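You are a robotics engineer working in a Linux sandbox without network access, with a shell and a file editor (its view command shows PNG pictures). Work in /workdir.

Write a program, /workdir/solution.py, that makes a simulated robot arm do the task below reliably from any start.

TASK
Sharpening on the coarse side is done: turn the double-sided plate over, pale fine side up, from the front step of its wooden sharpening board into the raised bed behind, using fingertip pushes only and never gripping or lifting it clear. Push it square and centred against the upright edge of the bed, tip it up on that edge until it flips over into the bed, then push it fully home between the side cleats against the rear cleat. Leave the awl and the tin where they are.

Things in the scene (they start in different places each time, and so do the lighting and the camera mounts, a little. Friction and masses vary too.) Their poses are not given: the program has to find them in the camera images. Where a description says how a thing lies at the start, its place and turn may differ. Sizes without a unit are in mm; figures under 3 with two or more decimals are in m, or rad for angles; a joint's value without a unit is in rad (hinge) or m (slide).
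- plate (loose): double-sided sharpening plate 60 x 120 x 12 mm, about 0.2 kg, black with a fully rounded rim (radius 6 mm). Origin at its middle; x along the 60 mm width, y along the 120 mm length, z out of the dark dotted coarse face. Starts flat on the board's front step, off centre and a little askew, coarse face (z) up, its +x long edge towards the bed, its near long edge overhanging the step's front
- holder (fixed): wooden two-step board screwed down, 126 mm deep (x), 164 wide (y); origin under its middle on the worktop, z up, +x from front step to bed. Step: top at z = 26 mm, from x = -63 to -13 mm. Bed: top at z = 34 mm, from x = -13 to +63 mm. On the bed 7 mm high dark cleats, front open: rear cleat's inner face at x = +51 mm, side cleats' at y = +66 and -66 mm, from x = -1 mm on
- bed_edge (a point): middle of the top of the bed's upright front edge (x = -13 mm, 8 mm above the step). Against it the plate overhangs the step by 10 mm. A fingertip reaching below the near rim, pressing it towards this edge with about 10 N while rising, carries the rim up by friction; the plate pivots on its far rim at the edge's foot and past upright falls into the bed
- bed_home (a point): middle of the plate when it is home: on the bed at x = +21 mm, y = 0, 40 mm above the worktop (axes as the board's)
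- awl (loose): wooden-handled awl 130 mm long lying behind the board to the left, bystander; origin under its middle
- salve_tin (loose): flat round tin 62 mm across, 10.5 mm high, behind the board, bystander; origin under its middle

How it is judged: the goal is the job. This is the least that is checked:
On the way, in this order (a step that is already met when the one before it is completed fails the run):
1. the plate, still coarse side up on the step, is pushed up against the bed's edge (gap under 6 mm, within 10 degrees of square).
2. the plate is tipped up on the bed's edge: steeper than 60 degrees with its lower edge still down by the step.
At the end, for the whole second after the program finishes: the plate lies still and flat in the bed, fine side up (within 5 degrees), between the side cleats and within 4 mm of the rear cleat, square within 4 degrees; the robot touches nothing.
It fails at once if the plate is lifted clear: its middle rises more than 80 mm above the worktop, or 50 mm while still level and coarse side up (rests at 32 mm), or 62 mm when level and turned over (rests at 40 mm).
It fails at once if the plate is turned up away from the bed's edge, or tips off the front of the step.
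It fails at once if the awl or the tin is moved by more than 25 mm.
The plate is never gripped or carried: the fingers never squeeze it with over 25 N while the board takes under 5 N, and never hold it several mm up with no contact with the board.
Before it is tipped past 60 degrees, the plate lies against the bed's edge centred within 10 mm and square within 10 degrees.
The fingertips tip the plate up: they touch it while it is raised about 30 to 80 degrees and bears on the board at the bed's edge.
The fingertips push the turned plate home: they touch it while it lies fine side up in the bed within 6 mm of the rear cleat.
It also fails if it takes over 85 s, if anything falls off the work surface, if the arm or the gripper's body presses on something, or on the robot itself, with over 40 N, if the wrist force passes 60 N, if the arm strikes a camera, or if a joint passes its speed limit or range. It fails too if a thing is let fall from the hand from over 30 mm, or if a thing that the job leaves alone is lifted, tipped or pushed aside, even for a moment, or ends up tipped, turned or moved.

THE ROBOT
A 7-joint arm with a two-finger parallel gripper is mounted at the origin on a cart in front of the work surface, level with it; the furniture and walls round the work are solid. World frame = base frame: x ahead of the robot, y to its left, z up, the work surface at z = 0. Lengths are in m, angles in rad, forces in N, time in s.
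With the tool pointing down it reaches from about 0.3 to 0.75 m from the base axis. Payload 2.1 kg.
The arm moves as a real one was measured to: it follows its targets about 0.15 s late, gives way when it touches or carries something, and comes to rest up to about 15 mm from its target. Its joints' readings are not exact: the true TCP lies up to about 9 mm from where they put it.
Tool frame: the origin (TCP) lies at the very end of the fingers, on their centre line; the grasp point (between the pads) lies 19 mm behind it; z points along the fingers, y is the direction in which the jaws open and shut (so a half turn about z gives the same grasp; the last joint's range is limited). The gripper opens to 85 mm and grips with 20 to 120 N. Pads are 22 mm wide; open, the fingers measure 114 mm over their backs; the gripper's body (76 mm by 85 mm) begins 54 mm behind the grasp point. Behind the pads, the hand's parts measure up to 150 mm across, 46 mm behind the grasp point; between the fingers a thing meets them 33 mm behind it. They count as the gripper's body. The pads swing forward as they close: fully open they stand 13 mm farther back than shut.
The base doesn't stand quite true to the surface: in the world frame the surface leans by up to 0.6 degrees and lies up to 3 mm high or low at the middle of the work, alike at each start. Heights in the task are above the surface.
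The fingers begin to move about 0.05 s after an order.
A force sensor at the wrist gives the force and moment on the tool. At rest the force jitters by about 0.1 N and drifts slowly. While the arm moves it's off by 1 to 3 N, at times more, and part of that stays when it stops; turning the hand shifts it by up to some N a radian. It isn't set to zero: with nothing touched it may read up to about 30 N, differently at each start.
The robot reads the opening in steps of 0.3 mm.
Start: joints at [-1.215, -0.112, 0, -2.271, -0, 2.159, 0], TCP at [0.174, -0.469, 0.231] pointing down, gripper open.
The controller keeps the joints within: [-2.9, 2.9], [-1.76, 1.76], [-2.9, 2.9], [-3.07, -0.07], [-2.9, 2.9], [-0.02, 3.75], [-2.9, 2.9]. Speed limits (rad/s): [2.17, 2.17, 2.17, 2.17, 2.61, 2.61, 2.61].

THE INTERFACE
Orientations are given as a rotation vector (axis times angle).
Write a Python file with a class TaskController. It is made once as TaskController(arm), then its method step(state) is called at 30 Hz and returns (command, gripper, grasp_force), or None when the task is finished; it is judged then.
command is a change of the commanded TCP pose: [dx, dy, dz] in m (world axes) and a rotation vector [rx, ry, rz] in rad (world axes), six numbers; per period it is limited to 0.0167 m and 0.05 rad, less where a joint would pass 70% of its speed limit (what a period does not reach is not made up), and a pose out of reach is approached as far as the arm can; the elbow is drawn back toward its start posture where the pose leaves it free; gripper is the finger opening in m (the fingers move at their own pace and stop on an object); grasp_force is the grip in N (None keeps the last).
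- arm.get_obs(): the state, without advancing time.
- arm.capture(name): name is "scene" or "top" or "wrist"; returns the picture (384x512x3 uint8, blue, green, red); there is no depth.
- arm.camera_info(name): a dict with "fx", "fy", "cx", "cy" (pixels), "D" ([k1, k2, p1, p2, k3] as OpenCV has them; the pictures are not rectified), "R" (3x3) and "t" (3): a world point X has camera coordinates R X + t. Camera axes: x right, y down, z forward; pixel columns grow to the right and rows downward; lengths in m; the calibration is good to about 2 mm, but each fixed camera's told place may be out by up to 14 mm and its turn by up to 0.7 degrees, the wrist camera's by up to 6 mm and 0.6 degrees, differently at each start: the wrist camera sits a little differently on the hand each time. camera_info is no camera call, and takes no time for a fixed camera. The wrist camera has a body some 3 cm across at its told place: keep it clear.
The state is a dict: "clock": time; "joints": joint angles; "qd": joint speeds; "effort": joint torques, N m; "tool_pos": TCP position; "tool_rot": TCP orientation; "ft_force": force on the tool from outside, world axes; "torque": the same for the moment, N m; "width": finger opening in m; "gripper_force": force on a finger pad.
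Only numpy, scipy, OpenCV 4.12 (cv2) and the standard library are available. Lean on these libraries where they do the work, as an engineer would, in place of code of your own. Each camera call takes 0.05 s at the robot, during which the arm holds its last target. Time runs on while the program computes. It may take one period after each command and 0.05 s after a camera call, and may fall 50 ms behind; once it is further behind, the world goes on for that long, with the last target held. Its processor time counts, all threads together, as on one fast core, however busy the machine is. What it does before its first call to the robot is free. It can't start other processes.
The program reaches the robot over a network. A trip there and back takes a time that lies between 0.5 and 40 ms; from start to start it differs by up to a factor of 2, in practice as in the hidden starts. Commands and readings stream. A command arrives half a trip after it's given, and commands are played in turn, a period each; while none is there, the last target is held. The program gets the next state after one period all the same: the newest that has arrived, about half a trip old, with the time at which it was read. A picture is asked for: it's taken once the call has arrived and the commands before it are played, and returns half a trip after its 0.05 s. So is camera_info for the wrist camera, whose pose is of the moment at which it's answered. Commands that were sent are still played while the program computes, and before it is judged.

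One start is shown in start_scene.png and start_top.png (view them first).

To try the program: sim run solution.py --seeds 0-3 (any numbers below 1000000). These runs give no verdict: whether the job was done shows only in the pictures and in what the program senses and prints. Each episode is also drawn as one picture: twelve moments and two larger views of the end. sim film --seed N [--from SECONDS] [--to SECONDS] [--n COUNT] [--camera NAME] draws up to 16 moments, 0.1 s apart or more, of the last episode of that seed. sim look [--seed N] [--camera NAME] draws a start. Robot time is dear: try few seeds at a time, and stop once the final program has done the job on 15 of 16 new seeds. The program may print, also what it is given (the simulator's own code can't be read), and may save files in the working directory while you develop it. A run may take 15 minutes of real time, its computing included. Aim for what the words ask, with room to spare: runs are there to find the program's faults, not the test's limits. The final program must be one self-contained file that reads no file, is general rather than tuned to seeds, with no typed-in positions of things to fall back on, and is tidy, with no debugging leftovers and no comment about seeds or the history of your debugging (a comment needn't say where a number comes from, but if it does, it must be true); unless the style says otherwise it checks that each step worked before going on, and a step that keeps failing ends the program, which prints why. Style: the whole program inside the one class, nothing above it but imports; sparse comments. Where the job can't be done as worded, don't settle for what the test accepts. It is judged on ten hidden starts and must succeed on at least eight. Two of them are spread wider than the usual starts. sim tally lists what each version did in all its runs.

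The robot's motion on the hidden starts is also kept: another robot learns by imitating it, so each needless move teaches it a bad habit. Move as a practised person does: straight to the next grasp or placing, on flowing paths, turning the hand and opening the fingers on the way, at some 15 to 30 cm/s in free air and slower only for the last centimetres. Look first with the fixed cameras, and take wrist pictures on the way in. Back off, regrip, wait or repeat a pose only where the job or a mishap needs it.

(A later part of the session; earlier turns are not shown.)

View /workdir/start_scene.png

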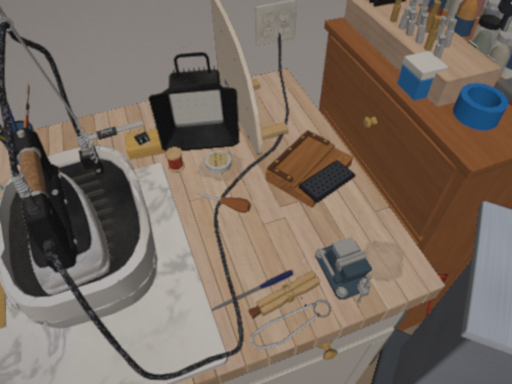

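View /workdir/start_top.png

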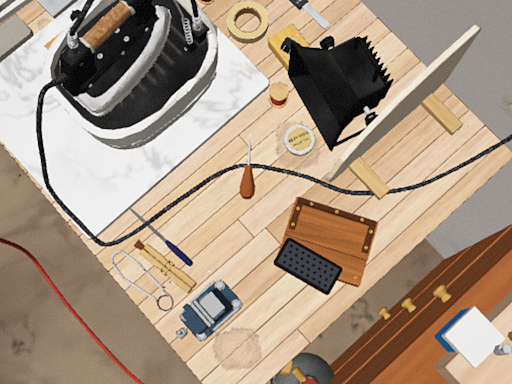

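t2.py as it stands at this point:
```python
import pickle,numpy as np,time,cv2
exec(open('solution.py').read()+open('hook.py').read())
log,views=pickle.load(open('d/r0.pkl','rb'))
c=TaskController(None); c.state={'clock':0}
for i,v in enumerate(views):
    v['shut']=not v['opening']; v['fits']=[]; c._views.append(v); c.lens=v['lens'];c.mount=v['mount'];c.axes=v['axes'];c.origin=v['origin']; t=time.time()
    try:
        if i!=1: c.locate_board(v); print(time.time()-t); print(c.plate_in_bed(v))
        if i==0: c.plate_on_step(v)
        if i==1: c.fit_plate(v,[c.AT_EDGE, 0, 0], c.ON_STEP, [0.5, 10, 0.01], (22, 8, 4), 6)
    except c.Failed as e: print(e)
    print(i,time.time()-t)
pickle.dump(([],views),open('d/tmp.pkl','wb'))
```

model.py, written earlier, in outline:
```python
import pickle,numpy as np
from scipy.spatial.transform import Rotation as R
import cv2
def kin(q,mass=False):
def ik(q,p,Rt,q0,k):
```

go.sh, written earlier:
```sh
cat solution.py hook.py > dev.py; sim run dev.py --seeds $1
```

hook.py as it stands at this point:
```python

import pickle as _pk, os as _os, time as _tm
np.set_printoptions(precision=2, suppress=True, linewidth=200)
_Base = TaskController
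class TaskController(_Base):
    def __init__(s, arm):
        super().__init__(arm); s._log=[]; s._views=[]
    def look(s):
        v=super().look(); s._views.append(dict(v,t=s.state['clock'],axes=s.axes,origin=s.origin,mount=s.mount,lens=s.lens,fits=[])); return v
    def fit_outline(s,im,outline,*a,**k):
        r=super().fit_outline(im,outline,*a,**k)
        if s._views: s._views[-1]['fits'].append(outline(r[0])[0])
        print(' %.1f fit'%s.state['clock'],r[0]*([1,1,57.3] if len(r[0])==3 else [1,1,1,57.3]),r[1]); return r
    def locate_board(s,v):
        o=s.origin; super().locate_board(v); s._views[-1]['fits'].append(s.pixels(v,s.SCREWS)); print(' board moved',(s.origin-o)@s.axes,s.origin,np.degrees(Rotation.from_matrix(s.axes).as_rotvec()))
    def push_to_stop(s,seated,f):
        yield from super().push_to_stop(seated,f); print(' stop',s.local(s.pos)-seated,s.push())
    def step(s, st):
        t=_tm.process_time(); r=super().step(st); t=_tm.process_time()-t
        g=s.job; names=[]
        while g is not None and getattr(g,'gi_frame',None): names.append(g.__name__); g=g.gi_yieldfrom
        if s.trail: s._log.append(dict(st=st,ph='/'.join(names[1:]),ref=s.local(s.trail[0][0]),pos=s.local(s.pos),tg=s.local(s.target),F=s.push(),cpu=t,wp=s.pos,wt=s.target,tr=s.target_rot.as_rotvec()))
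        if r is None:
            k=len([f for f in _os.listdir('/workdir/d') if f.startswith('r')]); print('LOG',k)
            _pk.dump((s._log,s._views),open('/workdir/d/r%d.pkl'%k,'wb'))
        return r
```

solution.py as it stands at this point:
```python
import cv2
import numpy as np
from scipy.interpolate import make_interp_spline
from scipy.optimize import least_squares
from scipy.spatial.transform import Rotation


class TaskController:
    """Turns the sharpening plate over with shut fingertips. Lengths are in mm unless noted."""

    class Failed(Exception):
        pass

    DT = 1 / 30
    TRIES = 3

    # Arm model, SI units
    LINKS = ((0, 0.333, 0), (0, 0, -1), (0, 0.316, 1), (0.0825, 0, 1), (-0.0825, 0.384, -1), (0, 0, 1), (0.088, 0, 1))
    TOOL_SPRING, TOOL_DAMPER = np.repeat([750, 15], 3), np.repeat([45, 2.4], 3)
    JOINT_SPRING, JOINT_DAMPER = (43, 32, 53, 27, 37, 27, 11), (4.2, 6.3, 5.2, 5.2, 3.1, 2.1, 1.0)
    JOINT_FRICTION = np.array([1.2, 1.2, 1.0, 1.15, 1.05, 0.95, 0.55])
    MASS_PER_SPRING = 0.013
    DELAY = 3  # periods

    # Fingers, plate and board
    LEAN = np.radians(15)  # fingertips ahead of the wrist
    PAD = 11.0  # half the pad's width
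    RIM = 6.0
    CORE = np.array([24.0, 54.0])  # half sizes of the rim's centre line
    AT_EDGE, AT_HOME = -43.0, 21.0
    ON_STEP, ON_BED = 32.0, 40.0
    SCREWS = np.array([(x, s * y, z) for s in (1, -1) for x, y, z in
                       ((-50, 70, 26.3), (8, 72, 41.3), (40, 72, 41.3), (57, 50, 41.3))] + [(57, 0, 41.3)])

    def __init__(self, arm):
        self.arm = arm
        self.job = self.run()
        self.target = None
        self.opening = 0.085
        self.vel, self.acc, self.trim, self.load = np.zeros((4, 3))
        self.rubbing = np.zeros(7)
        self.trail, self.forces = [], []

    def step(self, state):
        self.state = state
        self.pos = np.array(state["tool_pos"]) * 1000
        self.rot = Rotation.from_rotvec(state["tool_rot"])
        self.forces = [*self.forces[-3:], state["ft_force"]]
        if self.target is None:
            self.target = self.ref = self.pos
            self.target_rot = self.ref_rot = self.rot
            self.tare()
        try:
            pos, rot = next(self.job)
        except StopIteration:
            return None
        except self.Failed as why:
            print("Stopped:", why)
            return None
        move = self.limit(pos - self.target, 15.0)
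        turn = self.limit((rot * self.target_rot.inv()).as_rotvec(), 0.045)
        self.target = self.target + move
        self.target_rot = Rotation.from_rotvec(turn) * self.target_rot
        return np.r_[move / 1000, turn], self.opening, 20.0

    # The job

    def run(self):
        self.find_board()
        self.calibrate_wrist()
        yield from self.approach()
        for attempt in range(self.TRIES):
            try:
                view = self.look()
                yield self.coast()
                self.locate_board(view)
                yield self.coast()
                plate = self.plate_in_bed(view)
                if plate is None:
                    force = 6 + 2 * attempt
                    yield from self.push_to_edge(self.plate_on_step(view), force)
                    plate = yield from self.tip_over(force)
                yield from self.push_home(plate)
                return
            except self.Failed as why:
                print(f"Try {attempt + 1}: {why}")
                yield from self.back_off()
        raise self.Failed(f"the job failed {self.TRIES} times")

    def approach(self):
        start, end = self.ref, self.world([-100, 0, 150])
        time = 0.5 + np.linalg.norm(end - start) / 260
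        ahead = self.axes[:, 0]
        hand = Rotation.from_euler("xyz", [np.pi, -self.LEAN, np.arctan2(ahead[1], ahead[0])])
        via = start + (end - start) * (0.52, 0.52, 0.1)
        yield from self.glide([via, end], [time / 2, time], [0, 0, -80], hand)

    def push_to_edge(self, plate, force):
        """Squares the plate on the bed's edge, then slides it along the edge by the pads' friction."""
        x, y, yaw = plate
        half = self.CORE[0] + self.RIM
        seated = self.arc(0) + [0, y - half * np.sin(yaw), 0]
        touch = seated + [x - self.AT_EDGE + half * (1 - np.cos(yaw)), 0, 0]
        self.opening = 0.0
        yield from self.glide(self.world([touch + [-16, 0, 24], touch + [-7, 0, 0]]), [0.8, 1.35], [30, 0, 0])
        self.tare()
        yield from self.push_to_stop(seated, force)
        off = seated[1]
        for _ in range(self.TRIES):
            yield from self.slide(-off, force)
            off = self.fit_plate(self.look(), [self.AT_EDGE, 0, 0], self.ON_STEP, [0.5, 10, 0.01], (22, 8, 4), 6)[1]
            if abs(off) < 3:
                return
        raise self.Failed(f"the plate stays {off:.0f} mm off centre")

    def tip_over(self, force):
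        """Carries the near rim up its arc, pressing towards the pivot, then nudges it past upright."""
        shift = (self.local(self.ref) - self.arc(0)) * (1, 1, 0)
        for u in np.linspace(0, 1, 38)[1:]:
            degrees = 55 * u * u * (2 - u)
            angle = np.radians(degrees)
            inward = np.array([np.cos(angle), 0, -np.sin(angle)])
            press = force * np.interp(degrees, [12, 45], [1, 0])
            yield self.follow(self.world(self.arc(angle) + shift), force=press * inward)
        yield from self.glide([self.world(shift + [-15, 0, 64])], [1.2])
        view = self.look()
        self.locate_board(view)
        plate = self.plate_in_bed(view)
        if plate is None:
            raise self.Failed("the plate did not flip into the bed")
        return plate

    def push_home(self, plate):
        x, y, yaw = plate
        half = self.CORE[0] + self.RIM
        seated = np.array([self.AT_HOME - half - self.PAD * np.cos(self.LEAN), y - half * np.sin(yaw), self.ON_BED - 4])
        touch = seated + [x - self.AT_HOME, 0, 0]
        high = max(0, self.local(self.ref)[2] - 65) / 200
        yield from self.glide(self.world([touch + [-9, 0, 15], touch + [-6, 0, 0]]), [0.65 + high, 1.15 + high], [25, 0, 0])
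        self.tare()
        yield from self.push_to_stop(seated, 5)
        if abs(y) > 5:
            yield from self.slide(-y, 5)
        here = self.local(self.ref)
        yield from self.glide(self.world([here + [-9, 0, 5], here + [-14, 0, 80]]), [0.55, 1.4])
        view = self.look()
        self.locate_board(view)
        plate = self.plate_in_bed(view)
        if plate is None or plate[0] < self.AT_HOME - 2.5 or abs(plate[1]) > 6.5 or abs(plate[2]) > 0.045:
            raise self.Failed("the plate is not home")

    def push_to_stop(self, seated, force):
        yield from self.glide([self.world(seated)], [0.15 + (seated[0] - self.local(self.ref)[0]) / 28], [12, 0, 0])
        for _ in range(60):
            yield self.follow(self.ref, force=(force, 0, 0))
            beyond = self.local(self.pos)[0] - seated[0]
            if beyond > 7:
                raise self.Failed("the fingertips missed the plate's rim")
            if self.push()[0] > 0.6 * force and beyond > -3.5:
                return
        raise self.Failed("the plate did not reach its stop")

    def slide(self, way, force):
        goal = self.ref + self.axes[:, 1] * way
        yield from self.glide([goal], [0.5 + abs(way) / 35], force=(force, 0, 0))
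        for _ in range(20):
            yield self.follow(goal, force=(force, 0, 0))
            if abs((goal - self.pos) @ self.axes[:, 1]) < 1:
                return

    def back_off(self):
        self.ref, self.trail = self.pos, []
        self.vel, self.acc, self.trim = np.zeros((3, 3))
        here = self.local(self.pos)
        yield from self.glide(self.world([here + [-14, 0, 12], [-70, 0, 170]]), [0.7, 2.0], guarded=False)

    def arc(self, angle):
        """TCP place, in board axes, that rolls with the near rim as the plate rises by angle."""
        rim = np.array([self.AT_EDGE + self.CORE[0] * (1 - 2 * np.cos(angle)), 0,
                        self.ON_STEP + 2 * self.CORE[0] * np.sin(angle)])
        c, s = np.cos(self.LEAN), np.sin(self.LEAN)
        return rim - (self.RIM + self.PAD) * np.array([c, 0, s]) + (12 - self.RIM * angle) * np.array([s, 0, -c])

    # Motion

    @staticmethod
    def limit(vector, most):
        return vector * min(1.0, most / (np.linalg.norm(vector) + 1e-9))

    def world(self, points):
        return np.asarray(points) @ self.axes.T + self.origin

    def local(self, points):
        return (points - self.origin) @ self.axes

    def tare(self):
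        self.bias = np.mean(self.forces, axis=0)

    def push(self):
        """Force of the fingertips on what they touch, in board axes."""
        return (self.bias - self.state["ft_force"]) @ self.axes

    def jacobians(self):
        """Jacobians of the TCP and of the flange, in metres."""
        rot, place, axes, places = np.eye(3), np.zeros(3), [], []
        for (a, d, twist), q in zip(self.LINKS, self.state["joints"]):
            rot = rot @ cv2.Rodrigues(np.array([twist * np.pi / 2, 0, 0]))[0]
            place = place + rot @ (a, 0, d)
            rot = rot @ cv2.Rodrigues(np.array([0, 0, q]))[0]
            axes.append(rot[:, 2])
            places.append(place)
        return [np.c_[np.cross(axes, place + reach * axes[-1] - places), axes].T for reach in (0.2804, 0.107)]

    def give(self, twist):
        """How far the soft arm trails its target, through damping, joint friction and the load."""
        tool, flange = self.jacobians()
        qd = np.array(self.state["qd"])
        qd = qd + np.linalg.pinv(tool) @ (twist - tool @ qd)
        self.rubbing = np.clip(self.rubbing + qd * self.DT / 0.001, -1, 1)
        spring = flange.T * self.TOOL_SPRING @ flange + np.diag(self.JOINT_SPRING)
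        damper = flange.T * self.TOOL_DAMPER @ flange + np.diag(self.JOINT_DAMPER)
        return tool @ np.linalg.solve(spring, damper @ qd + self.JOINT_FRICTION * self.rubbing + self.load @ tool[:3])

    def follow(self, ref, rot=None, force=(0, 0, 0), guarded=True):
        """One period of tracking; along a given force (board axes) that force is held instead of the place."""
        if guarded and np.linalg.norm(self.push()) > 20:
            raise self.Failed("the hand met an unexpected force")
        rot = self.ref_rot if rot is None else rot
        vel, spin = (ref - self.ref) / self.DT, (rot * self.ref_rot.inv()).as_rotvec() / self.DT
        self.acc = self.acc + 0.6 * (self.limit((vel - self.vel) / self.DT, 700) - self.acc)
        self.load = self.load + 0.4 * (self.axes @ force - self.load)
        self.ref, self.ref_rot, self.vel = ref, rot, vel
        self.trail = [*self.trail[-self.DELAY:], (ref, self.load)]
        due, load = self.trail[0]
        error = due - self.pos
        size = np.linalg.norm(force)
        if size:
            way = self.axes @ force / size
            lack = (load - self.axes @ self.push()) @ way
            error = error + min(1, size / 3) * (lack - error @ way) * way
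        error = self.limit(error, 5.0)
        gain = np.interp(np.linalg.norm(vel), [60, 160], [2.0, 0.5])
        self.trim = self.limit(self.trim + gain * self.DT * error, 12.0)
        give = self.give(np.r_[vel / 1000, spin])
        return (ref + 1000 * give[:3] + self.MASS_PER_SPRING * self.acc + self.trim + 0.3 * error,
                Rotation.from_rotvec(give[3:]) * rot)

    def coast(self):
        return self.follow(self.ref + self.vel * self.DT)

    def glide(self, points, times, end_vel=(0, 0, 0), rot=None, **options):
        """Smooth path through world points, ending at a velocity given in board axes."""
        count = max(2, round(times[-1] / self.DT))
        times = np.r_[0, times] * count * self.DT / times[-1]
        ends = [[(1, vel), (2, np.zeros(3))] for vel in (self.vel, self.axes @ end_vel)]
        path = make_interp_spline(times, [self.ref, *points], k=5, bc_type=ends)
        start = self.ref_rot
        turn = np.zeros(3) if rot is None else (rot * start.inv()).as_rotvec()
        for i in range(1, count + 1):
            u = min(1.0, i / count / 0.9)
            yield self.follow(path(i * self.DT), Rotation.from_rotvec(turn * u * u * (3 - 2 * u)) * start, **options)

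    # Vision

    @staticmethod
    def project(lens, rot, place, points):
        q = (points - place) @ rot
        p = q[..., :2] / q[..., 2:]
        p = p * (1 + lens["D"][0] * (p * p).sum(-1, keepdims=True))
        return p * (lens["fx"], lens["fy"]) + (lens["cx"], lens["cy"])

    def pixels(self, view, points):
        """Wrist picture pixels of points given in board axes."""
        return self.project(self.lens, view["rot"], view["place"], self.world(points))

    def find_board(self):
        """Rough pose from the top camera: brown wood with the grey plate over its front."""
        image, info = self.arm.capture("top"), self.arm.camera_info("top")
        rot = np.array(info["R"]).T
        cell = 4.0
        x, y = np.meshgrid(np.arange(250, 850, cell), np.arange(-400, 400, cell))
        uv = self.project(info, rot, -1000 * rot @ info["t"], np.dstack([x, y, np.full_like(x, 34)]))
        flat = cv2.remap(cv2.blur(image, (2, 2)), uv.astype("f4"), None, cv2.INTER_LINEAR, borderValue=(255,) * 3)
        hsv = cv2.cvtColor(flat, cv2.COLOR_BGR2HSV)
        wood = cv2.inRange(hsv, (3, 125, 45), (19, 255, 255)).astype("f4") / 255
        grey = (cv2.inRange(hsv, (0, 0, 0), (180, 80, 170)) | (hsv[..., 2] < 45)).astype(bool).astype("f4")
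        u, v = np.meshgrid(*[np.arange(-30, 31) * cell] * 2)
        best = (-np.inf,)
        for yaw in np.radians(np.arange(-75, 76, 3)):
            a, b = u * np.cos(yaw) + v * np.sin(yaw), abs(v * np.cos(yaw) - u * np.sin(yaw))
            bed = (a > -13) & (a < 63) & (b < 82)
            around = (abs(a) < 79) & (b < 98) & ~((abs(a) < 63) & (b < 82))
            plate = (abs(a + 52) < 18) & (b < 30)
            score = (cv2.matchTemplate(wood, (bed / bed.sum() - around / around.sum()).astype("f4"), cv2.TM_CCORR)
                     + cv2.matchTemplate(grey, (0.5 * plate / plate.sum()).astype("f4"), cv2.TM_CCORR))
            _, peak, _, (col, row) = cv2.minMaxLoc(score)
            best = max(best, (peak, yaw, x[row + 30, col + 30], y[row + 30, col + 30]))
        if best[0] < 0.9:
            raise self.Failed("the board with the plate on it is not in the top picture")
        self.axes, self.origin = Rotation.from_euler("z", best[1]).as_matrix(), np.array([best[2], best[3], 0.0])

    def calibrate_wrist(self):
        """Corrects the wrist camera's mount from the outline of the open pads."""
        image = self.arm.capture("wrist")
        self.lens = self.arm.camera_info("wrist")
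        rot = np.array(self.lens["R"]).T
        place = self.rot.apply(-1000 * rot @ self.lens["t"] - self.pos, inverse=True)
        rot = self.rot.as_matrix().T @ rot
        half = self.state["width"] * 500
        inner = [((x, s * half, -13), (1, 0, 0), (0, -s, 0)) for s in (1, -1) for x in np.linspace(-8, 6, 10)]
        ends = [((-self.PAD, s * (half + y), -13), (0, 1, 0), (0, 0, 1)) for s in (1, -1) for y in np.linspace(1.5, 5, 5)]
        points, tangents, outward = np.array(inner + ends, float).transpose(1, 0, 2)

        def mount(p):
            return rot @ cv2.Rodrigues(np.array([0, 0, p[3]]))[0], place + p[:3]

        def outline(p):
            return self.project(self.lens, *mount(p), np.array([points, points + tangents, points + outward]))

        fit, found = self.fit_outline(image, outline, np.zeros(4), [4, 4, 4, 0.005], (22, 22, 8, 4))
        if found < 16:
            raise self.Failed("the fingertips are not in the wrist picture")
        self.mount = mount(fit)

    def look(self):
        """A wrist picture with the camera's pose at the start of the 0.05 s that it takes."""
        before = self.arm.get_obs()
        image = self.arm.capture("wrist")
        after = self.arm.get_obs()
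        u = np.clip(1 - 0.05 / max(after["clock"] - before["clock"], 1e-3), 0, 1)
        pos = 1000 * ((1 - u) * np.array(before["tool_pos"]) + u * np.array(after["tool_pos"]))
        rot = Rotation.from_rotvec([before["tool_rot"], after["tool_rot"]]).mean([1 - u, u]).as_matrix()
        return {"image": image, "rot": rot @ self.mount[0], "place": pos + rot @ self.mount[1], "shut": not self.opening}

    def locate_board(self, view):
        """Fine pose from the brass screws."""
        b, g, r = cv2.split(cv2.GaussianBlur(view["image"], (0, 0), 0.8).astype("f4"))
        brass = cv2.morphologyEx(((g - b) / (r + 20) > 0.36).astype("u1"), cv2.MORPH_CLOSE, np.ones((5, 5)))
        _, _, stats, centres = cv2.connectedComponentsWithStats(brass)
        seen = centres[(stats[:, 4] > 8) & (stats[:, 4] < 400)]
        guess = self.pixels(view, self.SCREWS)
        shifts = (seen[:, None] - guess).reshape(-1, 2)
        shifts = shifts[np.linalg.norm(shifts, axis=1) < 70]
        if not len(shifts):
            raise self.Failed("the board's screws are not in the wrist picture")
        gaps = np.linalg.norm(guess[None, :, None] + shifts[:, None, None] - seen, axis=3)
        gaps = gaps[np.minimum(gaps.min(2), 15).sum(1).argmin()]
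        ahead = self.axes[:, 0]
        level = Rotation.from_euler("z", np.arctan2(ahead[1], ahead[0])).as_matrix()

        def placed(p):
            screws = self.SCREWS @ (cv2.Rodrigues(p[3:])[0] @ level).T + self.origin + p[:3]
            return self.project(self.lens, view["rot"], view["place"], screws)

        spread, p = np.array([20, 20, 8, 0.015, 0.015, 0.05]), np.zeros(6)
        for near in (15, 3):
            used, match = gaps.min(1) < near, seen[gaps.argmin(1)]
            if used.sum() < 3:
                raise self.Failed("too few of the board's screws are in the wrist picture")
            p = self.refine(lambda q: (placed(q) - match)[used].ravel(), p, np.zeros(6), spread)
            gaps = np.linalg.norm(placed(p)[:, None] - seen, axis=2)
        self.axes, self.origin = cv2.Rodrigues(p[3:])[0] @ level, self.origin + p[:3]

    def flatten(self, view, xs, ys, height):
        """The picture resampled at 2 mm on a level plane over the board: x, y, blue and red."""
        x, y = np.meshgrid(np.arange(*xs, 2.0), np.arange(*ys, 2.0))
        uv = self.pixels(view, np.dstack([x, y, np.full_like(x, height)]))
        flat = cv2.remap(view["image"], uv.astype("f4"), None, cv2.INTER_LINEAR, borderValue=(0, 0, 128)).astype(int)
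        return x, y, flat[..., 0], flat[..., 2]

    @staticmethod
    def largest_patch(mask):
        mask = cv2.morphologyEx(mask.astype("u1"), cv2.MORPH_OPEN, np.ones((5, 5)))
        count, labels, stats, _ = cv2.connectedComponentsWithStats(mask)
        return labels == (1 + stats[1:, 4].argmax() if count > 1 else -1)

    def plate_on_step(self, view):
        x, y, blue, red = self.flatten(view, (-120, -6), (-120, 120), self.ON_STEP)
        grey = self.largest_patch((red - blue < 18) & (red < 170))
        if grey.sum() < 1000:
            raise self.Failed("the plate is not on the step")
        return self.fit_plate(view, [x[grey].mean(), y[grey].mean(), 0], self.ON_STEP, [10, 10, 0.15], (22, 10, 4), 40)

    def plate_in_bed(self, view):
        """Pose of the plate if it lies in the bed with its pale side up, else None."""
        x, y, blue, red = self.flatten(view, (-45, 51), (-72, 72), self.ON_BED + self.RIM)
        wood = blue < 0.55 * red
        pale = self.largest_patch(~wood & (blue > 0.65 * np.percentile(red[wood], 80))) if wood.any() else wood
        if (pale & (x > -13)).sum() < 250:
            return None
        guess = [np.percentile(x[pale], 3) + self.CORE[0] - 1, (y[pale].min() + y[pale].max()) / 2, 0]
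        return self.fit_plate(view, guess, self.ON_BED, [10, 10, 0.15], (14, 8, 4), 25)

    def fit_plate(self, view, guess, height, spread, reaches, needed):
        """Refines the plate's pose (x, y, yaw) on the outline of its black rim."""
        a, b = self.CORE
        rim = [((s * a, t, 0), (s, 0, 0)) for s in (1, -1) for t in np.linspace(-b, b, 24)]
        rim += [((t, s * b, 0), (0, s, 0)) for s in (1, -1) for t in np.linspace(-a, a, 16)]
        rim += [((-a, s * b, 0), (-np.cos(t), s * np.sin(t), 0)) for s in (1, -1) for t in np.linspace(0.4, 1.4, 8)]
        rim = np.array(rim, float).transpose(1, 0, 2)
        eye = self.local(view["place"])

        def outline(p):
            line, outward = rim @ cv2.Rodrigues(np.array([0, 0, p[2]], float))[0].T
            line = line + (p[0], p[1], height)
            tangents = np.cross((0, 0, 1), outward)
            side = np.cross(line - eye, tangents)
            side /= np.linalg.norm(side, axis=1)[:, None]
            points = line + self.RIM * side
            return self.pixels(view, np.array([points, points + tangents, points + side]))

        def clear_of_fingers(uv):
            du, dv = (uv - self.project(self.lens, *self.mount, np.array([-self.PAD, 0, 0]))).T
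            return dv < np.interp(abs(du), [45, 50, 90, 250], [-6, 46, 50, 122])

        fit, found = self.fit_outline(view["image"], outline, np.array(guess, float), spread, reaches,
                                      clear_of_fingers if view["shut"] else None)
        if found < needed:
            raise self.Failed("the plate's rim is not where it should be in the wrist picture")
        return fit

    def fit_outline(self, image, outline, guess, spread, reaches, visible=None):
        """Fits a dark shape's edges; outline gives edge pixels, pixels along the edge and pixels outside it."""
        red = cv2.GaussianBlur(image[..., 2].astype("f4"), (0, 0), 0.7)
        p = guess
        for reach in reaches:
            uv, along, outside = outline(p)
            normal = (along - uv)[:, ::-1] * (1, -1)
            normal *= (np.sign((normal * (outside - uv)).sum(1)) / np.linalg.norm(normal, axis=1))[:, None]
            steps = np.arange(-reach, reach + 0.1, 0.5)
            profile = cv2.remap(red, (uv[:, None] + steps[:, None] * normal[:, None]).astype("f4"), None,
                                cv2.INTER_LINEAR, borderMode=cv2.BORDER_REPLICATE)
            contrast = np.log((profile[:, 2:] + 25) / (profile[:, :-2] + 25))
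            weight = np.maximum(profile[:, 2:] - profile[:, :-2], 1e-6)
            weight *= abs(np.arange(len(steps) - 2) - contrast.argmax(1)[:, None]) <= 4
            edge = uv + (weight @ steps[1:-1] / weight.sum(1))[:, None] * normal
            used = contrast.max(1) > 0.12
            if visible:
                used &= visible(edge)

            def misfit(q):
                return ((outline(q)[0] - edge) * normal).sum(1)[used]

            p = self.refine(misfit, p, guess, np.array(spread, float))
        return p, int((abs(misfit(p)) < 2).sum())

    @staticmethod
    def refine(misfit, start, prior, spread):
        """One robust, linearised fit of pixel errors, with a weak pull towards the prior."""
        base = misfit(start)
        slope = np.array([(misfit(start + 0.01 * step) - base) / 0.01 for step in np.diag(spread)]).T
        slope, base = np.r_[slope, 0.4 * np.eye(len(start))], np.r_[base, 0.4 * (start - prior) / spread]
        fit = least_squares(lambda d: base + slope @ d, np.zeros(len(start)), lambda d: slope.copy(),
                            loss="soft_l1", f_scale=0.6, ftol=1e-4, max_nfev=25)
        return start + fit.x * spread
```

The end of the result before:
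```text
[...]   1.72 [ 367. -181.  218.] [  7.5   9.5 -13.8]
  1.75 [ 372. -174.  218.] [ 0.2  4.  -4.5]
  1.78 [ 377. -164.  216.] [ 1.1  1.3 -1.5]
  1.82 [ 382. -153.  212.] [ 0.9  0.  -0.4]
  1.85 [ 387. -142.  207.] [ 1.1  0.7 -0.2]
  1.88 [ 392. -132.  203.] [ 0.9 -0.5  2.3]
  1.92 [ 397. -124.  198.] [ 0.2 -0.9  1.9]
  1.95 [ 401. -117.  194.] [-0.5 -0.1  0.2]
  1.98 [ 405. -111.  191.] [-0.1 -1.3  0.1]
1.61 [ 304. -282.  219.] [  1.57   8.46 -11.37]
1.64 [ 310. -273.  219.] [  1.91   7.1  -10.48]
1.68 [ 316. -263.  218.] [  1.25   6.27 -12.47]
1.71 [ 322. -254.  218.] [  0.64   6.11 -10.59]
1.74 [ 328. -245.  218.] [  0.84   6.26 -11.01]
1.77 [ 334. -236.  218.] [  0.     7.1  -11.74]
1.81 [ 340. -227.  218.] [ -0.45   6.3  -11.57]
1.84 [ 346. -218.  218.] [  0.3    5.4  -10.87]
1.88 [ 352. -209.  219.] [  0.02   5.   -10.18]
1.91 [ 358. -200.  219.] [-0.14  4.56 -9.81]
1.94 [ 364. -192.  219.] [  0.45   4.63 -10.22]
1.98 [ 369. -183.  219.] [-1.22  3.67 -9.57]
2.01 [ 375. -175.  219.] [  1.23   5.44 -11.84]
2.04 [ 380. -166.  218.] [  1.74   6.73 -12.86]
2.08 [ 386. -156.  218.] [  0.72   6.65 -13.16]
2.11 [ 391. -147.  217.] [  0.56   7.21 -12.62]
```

```bash
cd /workdir; cat > t5.py <<'E'
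import pickle,cv2,numpy as np
d=pickle.load(open('d/p0.pkl','rb'))
def rect(im,c,z,x0=0.0,x1=0.7,y0=-0.65,y1=0.05,r=0.0014):
    xs=np.arange(x1,x0,-r); ys=np.arange(y1,y0,-r)
    X,Y=np.meshgrid(xs,ys,indexing='ij')
    P=np.stack([X,Y,X*0+z],-1).reshape(-1,3)
    K=np.array([[c['fx'],0,c['cx']],[0,c['fy'],c['cy']],[0,0,1]])
    uv=cv2.projectPoints(P,cv2.Rodrigues(c['R'])[0],c['t'],K,c['D'])[0].reshape(*X.shape,2).astype('f4')
    o=cv2.remap(im,uv,None,cv2.INTER_CUBIC)
    for k in (0,1,2,3):
        for l in pickle.load(open(f'd/r{k}.pkl','rb'))[0][:80]:
            p=l['wp']/1000; cv2.circle(o,(int((y1-p[1])/r),int((x1-p[0])/r)),1,(0,255,0),-1)
    return o
cv2.imwrite('d/z.png',np.vstack([np.hstack([rect(*d[n],z) for z in (0.0,.1,.228)]) for n in('top','scene')]))
E
python3 t5.py
```

View /workdir/d/z.png

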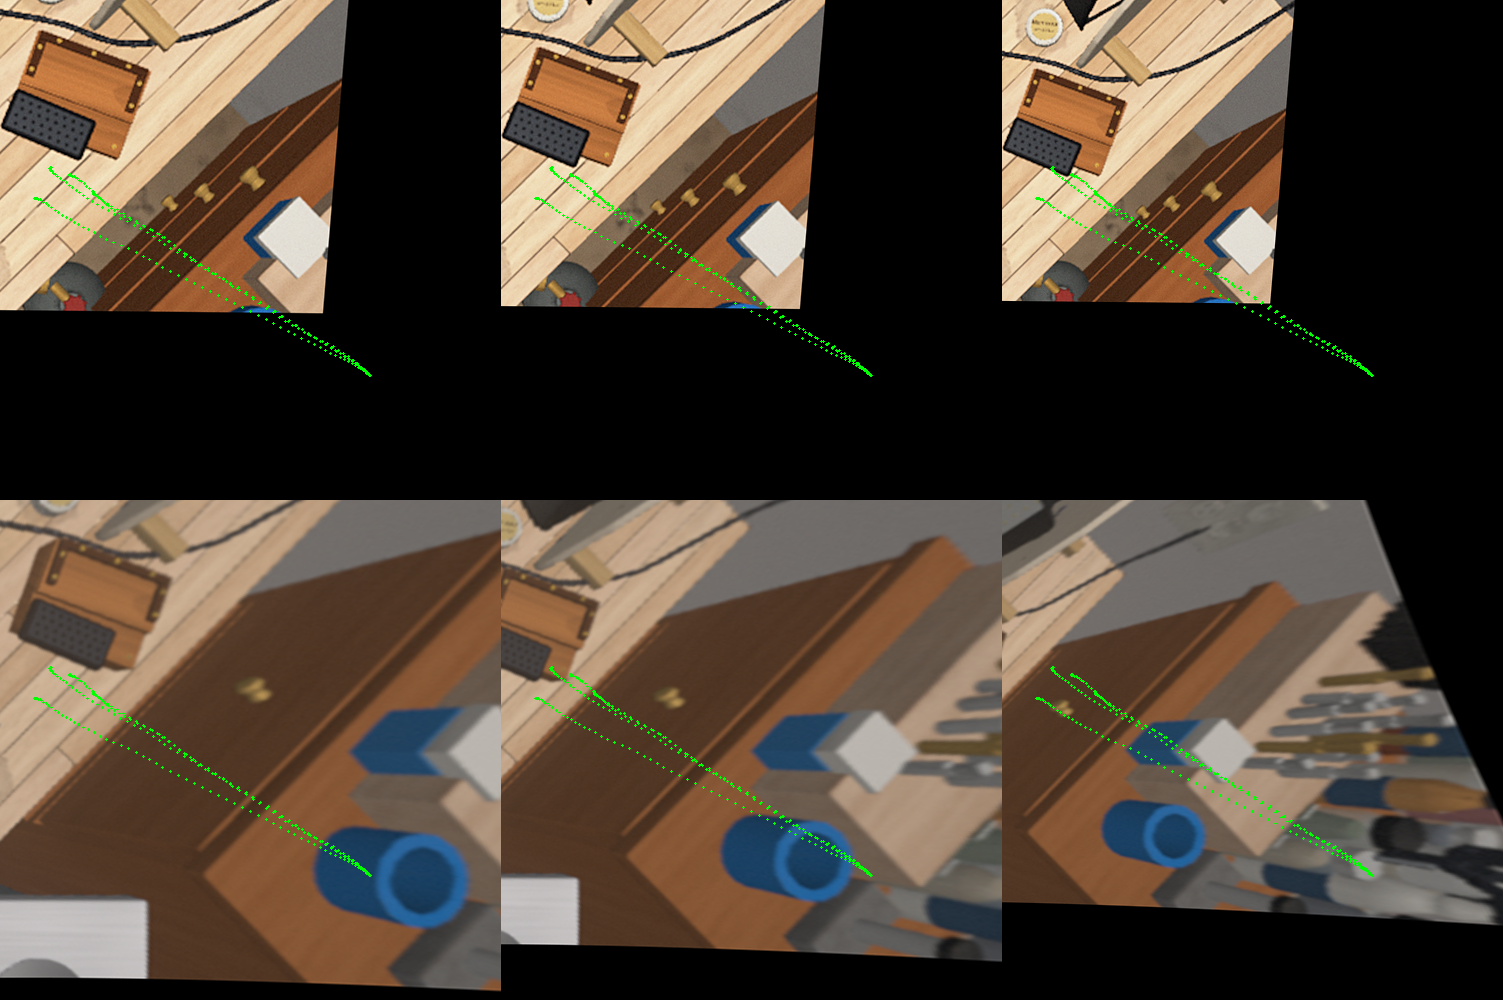

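```bash
cd /workdir; python3 - <<'E'
s=open('solution.py').read()
def rep(a,b):
    global s
    assert s.count(a)==1,a
    s=s.replace(a,b)
def between(a,b,new):
    global s
    i=s.index(a); j=s.index(b,i); s=s[:i]+new+s[j:]
rep('np.radians(15)  #','np.radians(5)  #')
rep('''                    yield from self.push_to_edge(self.plate_on_step(view), force)
                    plate = yield from self.tip_over(force)
''','''                    yield from self.push_to_edge(self.plate_on_step(view), force)
                    off = yield from self.centre(force)
                    plate = yield from self.tip_over(force, off)
''')
between('    def approach(','    def push_to_stop(','''    def approach(self):
        """Arcs over the things on the side cabinet and comes down in front of the board."""
        start, end = self.ref, self.world([-92, 0, 160])
        time = 1.0 + np.linalg.norm(end - start) / 280
        hand = Rotation.from_euler("xyz", [np.pi, -self.LEAN, self.heading()])
        vias = [start + (end - start) * (share, share, 0) + (0, 0, rise) for share, rise in ((0.3, 45), (0.86, 22))]
        yield from self.glide([*vias, end], np.array([0.36, 0.73, 1]) * time, [0, 0, -100], hand)

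    def push_to_edge(self, plate, force):
        x, y, yaw = plate
        seated = self.arc(0) + [0, y - self.HALF * np.sin(yaw), 0]
        touch = seated + [x - self.AT_EDGE + self.HALF * (1 - np.cos(yaw)), 0, 0]
        self.opening = 0.0
        yield from self.glide(self.world([touch + [-15, 0, 24], touch + [-7, 0, 0]]), [0.85, 1.4], [30, 0, 0])
        yield from self.push_to_stop(seated, force)

    def centre(self, force):
        """Slides the plate along the bed's edge by the pads' friction; returns the offset that is left."""
        for slides in range(self.TRIES + 1):
            view = self.look()
            step = self.fit_step(view)
            off = self.fit_plate(view, [self.AT_EDGE, self.local(self.pos)[1], 0], self.ON_STEP,
                                 [0.5, 10, 0.01], (22, 8, 4), 6)[1] - step
            if abs(off) < 2.5:
                return off
            if slides < self.TRIES:
                yield from self.slide(-off, force + slides)
        raise self.Failed(f"the plate stays {off:.0f} mm off centre")

    def tip_over(self, force, off):
        """Carries the near rim up its arc, pressing towards the pivot, then nudges it past upright."""
        start = self.local(self.ref)[1]
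        y = self.local(self.pos)[1] - off
        for u in np.linspace(0, 1, 38)[1:]:
            degrees = 55 * u * u * (2 - u)
            angle = np.radians(degrees)
            inward = np.array([np.cos(angle), 0, -np.sin(angle)])
            place = self.arc(angle) + [0, np.interp(u, [0, 0.4], [start, y]), 0]
            yield self.follow(self.world(place), force=np.interp(degrees, [12, 45], [force, 0]) * inward)
        yield from self.glide([self.world([-15, y, 64])], [1.2])
        view = self.look()
        self.locate_board(view)
        plate = self.plate_in_bed(view)
        if plate is None:
            raise self.Failed("the plate did not flip into the bed")
        return plate

    def push_home(self, plate):
        x, y, yaw = plate
        seated = np.array([self.AT_HOME - self.HALF - self.PAD, y - self.HALF * np.sin(yaw), self.ON_BED - 2.5])
        # A plate whose middle is short of the bed's edge has its near rim down on the step.
        touch = seated + [x - self.AT_HOME, 0, np.interp(x, [-13, -10], [-7, 0])]
        extra = max(0, self.local(self.ref)[2] - 65) / 200
        yield from self.glide(self.world([touch + [-9, 0, 15], touch + [-6, 0, 0]]),
                              [0.65 + extra, 1.15 + extra], [28, 0, 0])
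        yield from self.push_to_stop(seated, 5)
        if abs(y) > 5.5:
            yield from self.slide(-y, 5)
        here = self.local(self.ref)
        yield from self.glide(self.world([here + [-7, 0, 8], here + [-10, 0, 80]]), [0.55, 1.3])
        view = self.look()
        self.locate_board(view)
        plate = self.plate_in_bed(view)
        if plate is None or plate[0] < self.AT_HOME - 2.5 or abs(plate[1]) > 6.5 or abs(plate[2]) > 0.045:
            raise self.Failed("the plate is not home")

''')
rep('''    def push_to_stop(self, seated, force):
        yield from self.glide([self.world(seated)], [0.15 + (seated[0] - self.local(self.ref)[0]) / 28], [12, 0, 0])''','''    def push_to_stop(self, seated, force):
        self.tare()
        yield from self.glide([self.world(seated)], [0.15 + (seated[0] - self.local(self.ref)[0]) / 33], [15, 0, 0])''')
between('    def slide(','    def back_off(','''    def slide(self, way, force):
        sideways = self.axes[:, 1]
        goal = self.ref + (way + (self.pos - self.ref) @ sideways) * sideways
        yield from self.glide([goal], [0.5 + abs(way) / 40], force=(force, 0, 0), drag=0.35 * force * np.sign(way))
        for _ in range(self.DELAY):
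            yield self.follow(goal, force=(force, 0, 0))

''')
rep("    RIM = 6.0\n","    HALF, RIM = 30.0, 6.0  # half the plate's width, its rim's radius\n")
rep("force=(0, 0, 0), guarded=True):","force=(0, 0, 0), drag=0.0, guarded=True):")
rep("(self.axes @ force - self.load)","(self.axes @ np.add(force, (0, drag, 0)) - self.load)")
rep("self.trim + 0.3 * error","self.trim + 0.4 * error")
rep('''    def tare(self):''','''    def heading(self):
        return np.arctan2(self.axes[1, 0], self.axes[0, 0])

    def tare(self):''')
rep('''        ahead = self.axes[:, 0]
        level = Rotation.from_euler("z", np.arctan2(ahead[1], ahead[0])).as_matrix()''','''        level = Rotation.from_euler("z", self.heading()).as_matrix()''')
between('    def locate_board(','        guess = self.pixels(view, self.SCREWS)','''    @staticmethod
    def brass_spots(image):
        b, g, r = cv2.split(cv2.GaussianBlur(image, (0, 0), 0.8).astype("f4"))
        yellow = cv2.morphologyEx((g - b) / (r + 20), cv2.MORPH_CLOSE, np.ones((5, 5)))
        wood = yellow[(b < 0.5 * r) & (r > 90)]
        brass = (yellow > (np.median(wood) if wood.size else 0.28) + 0.055) & (r > 60)
        brass = cv2.morphologyEx(brass.astype("u1"), cv2.MORPH_CLOSE, np.ones((5, 5)))
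        _, _, stats, centres = cv2.connectedComponentsWithStats(brass)
        width, height, area = stats[:, 2:].T
        return centres[(area > 14) & (area < 500) & (np.maximum(width, height) < 1.6 * np.minimum(width, height))]

    def locate_board(self, view):
        """Fine pose from the brass screws."""
        seen = self.brass_spots(view["image"])
''')
rep("for near in (15, 3):","for near in (15, 4, 2):")
between('    @staticmethod\n    def largest_patch','    def plate_on_step(','''    @staticmethod
    def solid(mask):
        return cv2.morphologyEx(mask.astype("u1"), cv2.MORPH_OPEN, np.ones((5, 5))) > 0

''')
rep("grey = self.largest_patch((red - blue < 18) & (red < 170))","grey = self.solid((red - blue < 18) & (red < 170))")
rep("self.largest_patch(~wood & (blue > 0.65","self.solid(~wood & (blue > 0.65")
rep("(-45, 51), (-72, 72)","(-56, 51), (-72, 72)")
rep("if (pale & (x > -13)).sum() < 250:","if pale.sum() < 300:")
between('        def clear_of_fingers','        if found < needed','''        fit, found = self.fit_outline(view["image"], outline, np.array(guess, float), spread, reaches, view["shut"])
''')
rep('''    def fit_outline(self, image, outline, guess, spread, reaches, visible=None):''','''    def fit_step(self, view):
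        """Sideways error of the board's pose, from the two ends of the step's shaded front."""
        ends = [((-63, s * 82, z), (0, 0, 1), (0, s, 0)) for s in (1, -1) for z in np.linspace(3, 20, 10)]
        points, tangents, outward = np.array(ends, float).transpose(1, 0, 2)

        def outline(p):
            return self.pixels(view, np.array([points, points + tangents, points + outward]) + (*p, 0))

        fit, found = self.fit_outline(view["image"], outline, np.zeros(2), [2, 2], (12, 4), True)
        return fit[1] if found >= 12 else 0.0

    def clear_of_fingers(self, uv):
        du, dv = (uv - self.project(self.lens, *self.mount, np.array([-self.PAD, 0, 0]))).T
        return dv < np.interp(abs(du), [45, 50, 90, 250], [-6, 46, 50, 122])

    def fit_outline(self, image, outline, guess, spread, reaches, shut=False):''')
rep('''            if visible:
                used &= visible(edge)''','''            if shut:
                used &= self.clear_of_fingers(edge)''')
open('solution.py','w').write(s)
h=open('hook.py').read()
h=h.replace("([1,1,57.3] if len(r[0])==3 else [1,1,1,57.3])","{2:[1,1],3:[1,1,57.3],4:[1,1,1,57.3]}[len(r[0])]").replace(",r[1]); return r",",r[1],s.local(s.pos) if s._views else ''); return r")
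open('hook.py','w').write(h)
E
cat > t2.py <<'E'
import pickle,numpy as np,time,cv2,sys
exec(open('solution.py').read())
np.set_printoptions(precision=2, suppress=True, linewidth=200)
c=TaskController(None)
for k in sys.argv[1:]:
  log,views=pickle.load(open(f'd/r{k}.pkl','rb')); print(k)
  for i,v in enumerate(views):
    c.lens=v['lens'];c.mount=v['mount'];c.axes=v['axes'];c.origin=v['origin']; t=time.time()
    try:
        if v['place'][2]<165: print('  step',c.fit_step(v)); continue
        c.locate_board(v); g=np.linalg.norm(c.pixels(v,c.SCREWS)[:,None]-c.brass_spots(v['image']),axis=2).min(1)
        print('  ',c.origin,np.degrees(Rotation.from_matrix(c.axes).as_rotvec()),g[g<5],c.plate_in_bed(v) if i else c.plate_on_step(v),round(time.time()-t,3))
    except c.Failed as e: print(e)
E
python3 t2.py 1 2 3
cat > t6.py <<'E'
from model import *
from solution import TaskController as T
np.set_printoptions(precision=2, suppress=True, linewidth=200)
q0=np.array([-1.215,-0.108,0,-2.2703,0,2.1592,0])
for lean in (5,0):
 for o,yaw in (((480,-110,0),-.1),((480,-110,0),.3),((580,-110,0),-.5),((470,50,0),.2),((590,40,0),-.4),((530,-40,0),-.15)):
  c=T(None); c.LEAN=np.radians(lean); c.axes=R.from_euler('z',yaw).as_matrix(); c.origin=np.array(o,float); x,Rm=kin(q0)[:2]; c.ref=x*1000; c.ref_rot=R.from_matrix(Rm); P=[];Q=[q0]
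  def f(ref,rot=None,**k):
    c.vel=(ref-c.ref)*30; c.ref=ref; c.ref_rot=rot; P.append(ref); t=Q[-1].copy(); t[2]=-.08; Q.append(ik(Q[-1],ref/1000,rot.as_matrix(),t,.02))
  c.follow=f; list(c.approach()); n=len(P); list(c.glide(c.world([[-105,0,40],[-97,0,18]]),[.85,1.4],[30,0,0]))
  P=np.array(P);Q=np.array(Q); v=np.linalg.norm(np.diff(P,axis=0),axis=1)*30
  print(lean,o,'T',n/30,'minz over cab',P[10:][(P[10:,0]+P[10:,1])<215,2].min().round(),'maxz',P[:,2].max().round(),'vmax',v.max().round(),'q6',Q[:,5].max().round(2),'qd',abs(np.diff(Q,axis=0)).max(0)*30)
print(np.c_[P[1:],v][::5].round())
E
python3 t6.py
```

```text
1
   [542.53 -13.46   1.52] [ 0.01 -0.44  6.15] [0.33 0.1  0.34 0.46 0.51] [-56.44  -3.84  -0.12] 0.046
  step 2.085366803086354
   [542.62 -14.44  -0.36] [-0.22 -0.87  5.84] [0.07 0.03 0.1  0.1 ] [-5.67  2.54  0.  ] 0.035
   [543.05 -14.99   0.19] [-0.31 -0.84  5.84] [0.26 0.25 0.05 0.08 0.06 0.13 0.12] [21.28  2.54  0.  ] 0.034
   [542.97 -15.83   0.88] [-0.4  -0.72  5.73] [0.17 0.21 0.09 0.14 0.01 0.14] [21.29  2.43  0.  ] 0.04
   [543.01 -16.06   0.92] [-0.42 -0.68  5.73] [0.04 0.17 0.14 0.12 0.07 0.16] [16.83  2.68 -0.  ] 0.035
   [542.79 -14.98   0.03] [ 0.09 -0.63  6.01] [0.15 0.11 0.15 0.17 0.21 0.16 0.7  1.57] [21.28  2.09  0.  ] 0.037
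2
   [548.32 -81.7   -0.79] [ -0.28  -0.31 -15.92] [0.11 0.14 0.06 0.26 1.5  0.36 0.17 0.08] [-55.03  13.49  -0.2 ] 0.042
  step 1.2251234624921334
   [547.44 -82.88  -1.05] [ -0.1   -0.58 -15.81] [0.09 0.07 0.05 0.09 0.13] [-6.21  1.38  0.  ] 0.037
   [547.83 -83.36  -0.39] [ -0.18  -0.53 -15.9 ] [0.04 0.07 0.09 0.07 0.16 0.14] [21.47  3.06  0.  ] 0.038
   [547.94 -83.41   0.43] [ -0.16  -0.38 -15.83] [0.09 0.17 0.23 0.39 0.08 0.11 0.18] [21.56  2.94  0.  ] 0.034
   [547.91 -83.49  -0.35] [ -0.01  -0.46 -15.75] [0.15 0.15 0.39 1.95 0.11 0.05 0.27] [21.48  2.96  0.  ] 0.034
   [548.13 -83.54   0.26] [ -0.15  -0.58 -15.83] [0.07 0.14 0.13 0.44 0.2  0.14 0.17] [21.58  2.96  0.  ] 0.036
   [547.95 -83.44  -0.37] [ -0.15  -0.64 -15.85] [0.1  0.15 0.06 2.33 0.04 0.09 0.12] [21.46  3.08  0.  ] 0.037
3
   [534.36 -82.61   0.15] [-0.52 -0.5  -3.83] [0.17 0.08 0.23 0.12 0.06 0.19 0.23] [-61.55 -25.87  -0.18] 0.037
  step 3.505546305732921
  step 3.4617576069803926
   [534.55 -81.87  -1.34] [-0.3  -0.72 -3.75] [0.12 0.13 0.07 0.07] [-5.71 -4.19 -0.  ] 0.031
   [534.94 -82.69  -0.69] [-0.4  -0.81 -3.8 ] [0.12 0.17 0.27 0.11 0.03 0.11 0.1 ] [21.43 -3.97 -0.  ] 0.029
   [534.93 -83.65   0.  ] [-0.57 -0.57 -3.92] [0.26 0.13 0.3  0.2  0.05 0.13] [21.58 -3.88  0.  ] 0.036
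   [534.87 -82.81  -0.65] [-0.58 -0.8  -3.85] [0.15 0.19 0.07 0.04 0.14 0.06 0.14] [21.37 -4.   -0.  ] 0.029
   [534.99 -83.67  -0.05] [-0.46 -0.58 -3.83] [0.18 0.04 0.08 0.18 0.09 0.13 0.13] [21.56 -3.9   0.  ] 0.033
   [534.95 -82.64  -0.61] [-0.47 -0.74 -3.83] [0.06 0.08 0.11 2.72 0.06 0.07 0.1 ] [21.35  6.18 -0.  ] 0.036
5 (480, -110, 0) T 2.533333333333333 minz over cab 236.0 maxz 292.0 vmax 286.0 q6 2.98 qd [0.45 0.52 0.2  0.29 0.27 0.62 0.27]
5 (480, -110, 0) T 2.433333333333333 minz over cab 227.0 maxz 293.0 vmax 279.0 q6 2.92 qd [0.46 0.48 0.13 0.24 0.13 0.57 0.55]
5 (580, -110, 0) T 2.8666666666666667 minz over cab 234.0 maxz 290.0 vmax 304.0 q6 2.82 qd [0.4  0.4  0.28 0.21 0.33 0.45 0.28]
5 (470, 50, 0) T 2.933333333333333 minz over cab 234.0 maxz 290.0 vmax 311.0 q6 3.0 qd [0.57 0.64 0.26 0.39 0.47 0.68 0.32]
5 (590, 40, 0) T 3.3 minz over cab 233.0 maxz 288.0 vmax 324.0 q6 2.79 qd [0.46 0.49 0.33 0.3  0.4  0.42 0.35]
5 (530, -40, 0) T 2.8666666666666667 minz over cab 234.0 maxz 290.0 vmax 303.0 q6 2.93 qd [0.47 0.5  0.25 0.29 0.48 0.55 0.35]
0 (480, -110, 0) T 2.533333333333333 minz over cab 236.0 maxz 292.0 vmax 286.0 q6 2.84 qd [0.44 0.48 0.2  0.24 0.25 0.57 0.25]
0 (480, -110, 0) T 2.433333333333333 minz over cab 227.0 maxz 293.0 vmax 279.0 q6 2.82 qd [0.45 0.44 0.15 0.2  0.16 0.55 0.51]
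0 (580, -110, 0) T 2.8666666666666667 minz over cab 234.0 maxz 290.0 vmax 304.0 q6 2.7 qd [0.39 0.4  0.27 0.17 0.18 0.44 0.24]
0 (470, 50, 0) T 2.933333333333333 minz over cab 234.0 maxz 290.0 vmax 311.0 q6 2.86 qd [0.55 0.6  0.26 0.35 0.38 0.62 0.3 ]
0 (590, 40, 0) T 3.3 minz over cab 233.0 maxz 288.0 vmax 324.0 q6 2.69 qd [0.45 0.48 0.32 0.27 0.25 0.43 0.32]
0 (530, -40, 0) T 2.8666666666666667 minz over cab 234.0 maxz 290.0 vmax 303.0 q6 2.79 qd [0.45 0.46 0.25 0.26 0.28 0.52 0.21]
[[ 174. -468.  230.    3.]
 [ 176. -465.  231.   42.]
 [ 183. -454.  236.  108.]
 [ 195. -434.  243.  179.]
 [ 212. -404.  254.  239.]
 [ 234. -368.  266.  280.]
 [ 259. -327.  277.  300.]
 [ 284. -284.  285.  303.]
 [ 310. -242.  290.  296.]
 [ 335. -201.  289.  284.]
 [ 358. -161.  283.  271.]
 [ 380. -125.  271.  257.]
 [ 399.  -93.  255.  240.]
 [ 416.  -66.  235.  215.]
 [ 428.  -45.  213.  179.]
 [ 436.  -32.  192.  138.]
 [ 439.  -27.  174.  108.]
 [ 439.  -26.  157.  100.]
 [ 438.  -26.  138.  123.]
 [ 436.  -26.  114.  156.]
 [ 432.  -25.   87.  170.]
 [ 428.  -25.   60.  155.]
 [ 426.  -24.   38.  111.]
 [ 426.  -24.   25.   60.]
 [ 429.  -25.   19.   29.]
 [ 433.  -25.   18.   29.]]
```

```bash
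cd /workdir; python3 - <<'E'
s=open('solution.py').read()
def rep(a,b):
    global s
    assert s.count(a)==1,a
    s=s.replace(a,b)
rep('np.radians(5)','np.radians(4)')
rep('((0.3, 45), (0.86, 22))','((0.3, 42), (0.88, 34))')
rep('[0.36, 0.73, 1]','[0.35, 0.71, 1]')
rep('time = 1.0 + np','time = 1.15 + np')
rep('''        if grey.sum() < 1000:
''','''        labels = cv2.connectedComponents(grey.astype("u1"))[1]
        grey &= labels == np.bincount(labels[grey], minlength=1).argmax()
        if grey.sum() < 1000:
''')
rep('(22, 10, 4), 40)','(22, 10, 4), 60)')
rep('(14, 8, 4), 25)','(14, 8, 4), 45)')
open('solution.py','w').write(s)
E
sed -i 's/for lean in (5,0)/for lean in (4,)/' t6.py; python3 t6.py | head -6; python3 t2.py 3 | head -2; bash go.sh 3-6
```

```text
4 (480, -110, 0) T 2.7 minz over cab 234.0 maxz 295.0 vmax 297.0 q6 2.95 qd [0.45 0.51 0.21 0.28 0.26 0.61 0.24]
4 (480, -110, 0) T 2.6 minz over cab 235.0 maxz 295.0 vmax 288.0 q6 2.9 qd [0.46 0.47 0.15 0.24 0.13 0.57 0.47]
4 (580, -110, 0) T 3.0 minz over cab 233.0 maxz 294.0 vmax 322.0 q6 2.8 qd [0.41 0.38 0.3  0.21 0.28 0.45 0.24]
4 (470, 50, 0) T 3.1 minz over cab 233.0 maxz 293.0 vmax 325.0 q6 2.97 qd [0.57 0.63 0.27 0.38 0.43 0.66 0.3 ]
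4 (590, 40, 0) T 3.433333333333333 minz over cab 232.0 maxz 291.0 vmax 344.0 q6 2.77 qd [0.48 0.48 0.36 0.3  0.34 0.43 0.31]
4 (530, -40, 0) T 3.0 minz over cab 233.0 maxz 294.0 vmax 321.0 q6 2.9 qd [0.48 0.5  0.27 0.29 0.41 0.55 0.3 ]
3
   [534.36 -82.61   0.15] [-0.52 -0.5  -3.83] [0.17 0.08 0.23 0.12 0.06 0.19 0.23] [-57.42  -3.92  -0.18] 0.043
seed 3: ran (13.27 s)
  peaks (forces smoothed over 0.04 s; joint_speed as a share of its limit): {'wrist_N': 6.75, 'joint_speed': 0.22}
  printed:
     0.0 fit [-1.6   1.44  4.76  0.17] 27 
     board moved [3.3  8.33 0.02] [533.84 -83.91  -0.  ] [-0.43 -0.57 -3.76]
     3.1 fit [-57.27  -3.88 -10.5 ] 96 [-93.67  -6.24 154.33]
     stop [ 1.24 -0.43 -0.16] [5.29 0.36 0.41]
     5.5 fit [1.34 3.78] 20 [-81.88   1.15  18.68]
     5.5 fit [-51.45   3.13  -0.08] 21 [-81.88   1.15  18.68]
     board moved [ 0.21  1.08 -1.22] [534.13 -82.85  -1.22] [-0.23 -0.69 -3.72]
     8.0 fit [-4.91  3.53  0.03] 63 [-14.86   1.11  65.34]
     stop [ 1.52 -0.18  0.38] [ 4.82  0.63 -0.21]
     board moved [ 0.14 -0.85  0.35] [534.21 -83.7   -0.87] [-0.43 -0.32 -3.82]
     11.9 fit [21.33  3.22  0.06] 56 [-31.13   4.43 116.31]
    LOG 4
seed 4: ran (13.57 s)
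  peaks (forces smoothed over 0.04 s; joint_speed as a share of its limit): {'wrist_N': 7.44, 'joint_speed': 0.24}
  printed:
     0.0 fit [-0.69  1.21 -2.66  0.15] 30 
     board moved [21.68 -0.37  1.95] [566.77 -26.29   1.79] [  0.81   0.32 -15.79]
     3.5 fit [-54.96  -6.19 -10.56] 88 [-114.56    7.18  150.31]
     stop [ 0.9  -0.34 -0.5 ] [4.87 0.25 0.49]
     5.8 fit [1.33 2.06] 19 [-82.22  -1.03  18.34]
     5.8 fit [-51.88  -0.4   -0.14] 18 [-82.22  -1.03  18.34]
     board moved [ 0.83 -1.2  -1.97] [567.26 -27.68  -0.18] [  0.07  -0.77 -16.35]
     8.3 fit [-5.69  1.94  0.07] 70 [-13.74   2.2   66.7 ]
     stop [ 1.1  -0.2  -0.31] [3.05 0.83 0.92]
     board moved [ 0.47 -0.35  0.23] [567.6  -28.15   0.06] [ -0.11  -0.52 -16.43]
     12.2 fit [21.17  4.57 -0.06] 45 [-31.13   1.4  116.69]
    LOG 5
seed 5: ran (13.39 s)
  peaks (forces smoothed over 0.04 s; joint_speed as a share of its limit): {'wrist_N': 6.58, 'joint_speed': 0.25}
  printed:
     0.0 fit [ 2.39  2.91 -0.1  -0.26] 26 
     board moved [11.33  1.29 -0.27] [513.36 -44.93  -0.24] [  0.11  -0.11 -11.19]
     3.2 fit [-57.65  -6.76 -12.09] 95 [-103.07    0.24  154.48]
     stop [ 0.83  0.15 -0.54] [4.24 0.37 1.07]
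     5.7 fit [1.07 2.75] 20 [-82.29  -0.33  18.31]
     5.7 fit [-50.8    1.41  -0.06] 17 [-82.29  -0.33  18.31]
     board moved [ 0.34 -0.18 -1.06] [513.68 -45.18  -1.3 ] [  0.06  -0.75 -11.24]
     8.2 fit [-5.71  2.07  0.02] 69 [-14.34   1.25  65.28]
     stop [ 1.37 -0.09 -0.05] [3.8  0.05 0.17]
     board moved [ 0.1  -0.54  0.27] [513.67 -45.73  -1.03] [ -0.11  -0.39 -11.31]
     12.0 fit [21.38  2.84 -0.02] 46 [-31.3    2.07 116.54]
    LOG 6
seed 6: ran (14.29 s)
  peaks (forces smoothed over 0.04 s; joint_speed as a share of its limit): {'wrist_N': 8.59, 'joint_speed': 0.23}
  printed:
     0.0 fit [-2.38  3.    6.48  0.19] 28 
     board moved [9.12 3.96 0.49] [531.62 -53.52   0.54] [-0.32 -0.41 -9.05]
     3.2 fit [-52.96   7.95  -8.21] 92 [-99.68  -4.52 153.73]
     stop [ 1.19  0.1  -0.57] [ 5.3  -0.22  0.47]
     5.5 fit [1.02 3.14] 20 [-81.93  12.33  18.27]
     5.5 fit [-45.37  16.2    1.06] 19 [-81.93  12.33  18.27]
     6.5 fit [0.7  3.11] 20 [-82.14  -0.61  19.72]
     6.5 fit [-43.44   2.26  -0.14] 19 [-82.14  -0.61  19.72]
     board moved [-0.2   0.07 -1.65] [531.45 -53.42  -1.12] [ 0.1  -0.61 -8.97]
     9.1 fit [-4.55  2.01  0.11] 70 [-14.05   0.66  65.73]
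     stop [1.57 0.   0.03] [ 3.63 -0.5  -0.13]
     board moved [ 0.5  -0.58  0.52] [531.85 -54.06  -0.59] [-0.41 -0.64 -9.11]
     12.9 fit [21.38  2.49  0.01] 63 [-30.91   2.01 116.83]
    LOG 7
seed 3 drawn, picture: /workdir/pics/film_21_3.png
seed 4 drawn, picture: /workdir/pics/film_21_4.png
seed 5 drawn, picture: /workdir/pics/film_21_5.png
seed 6 drawn, picture: /workdir/pics/film_21_6.png
4 run
```

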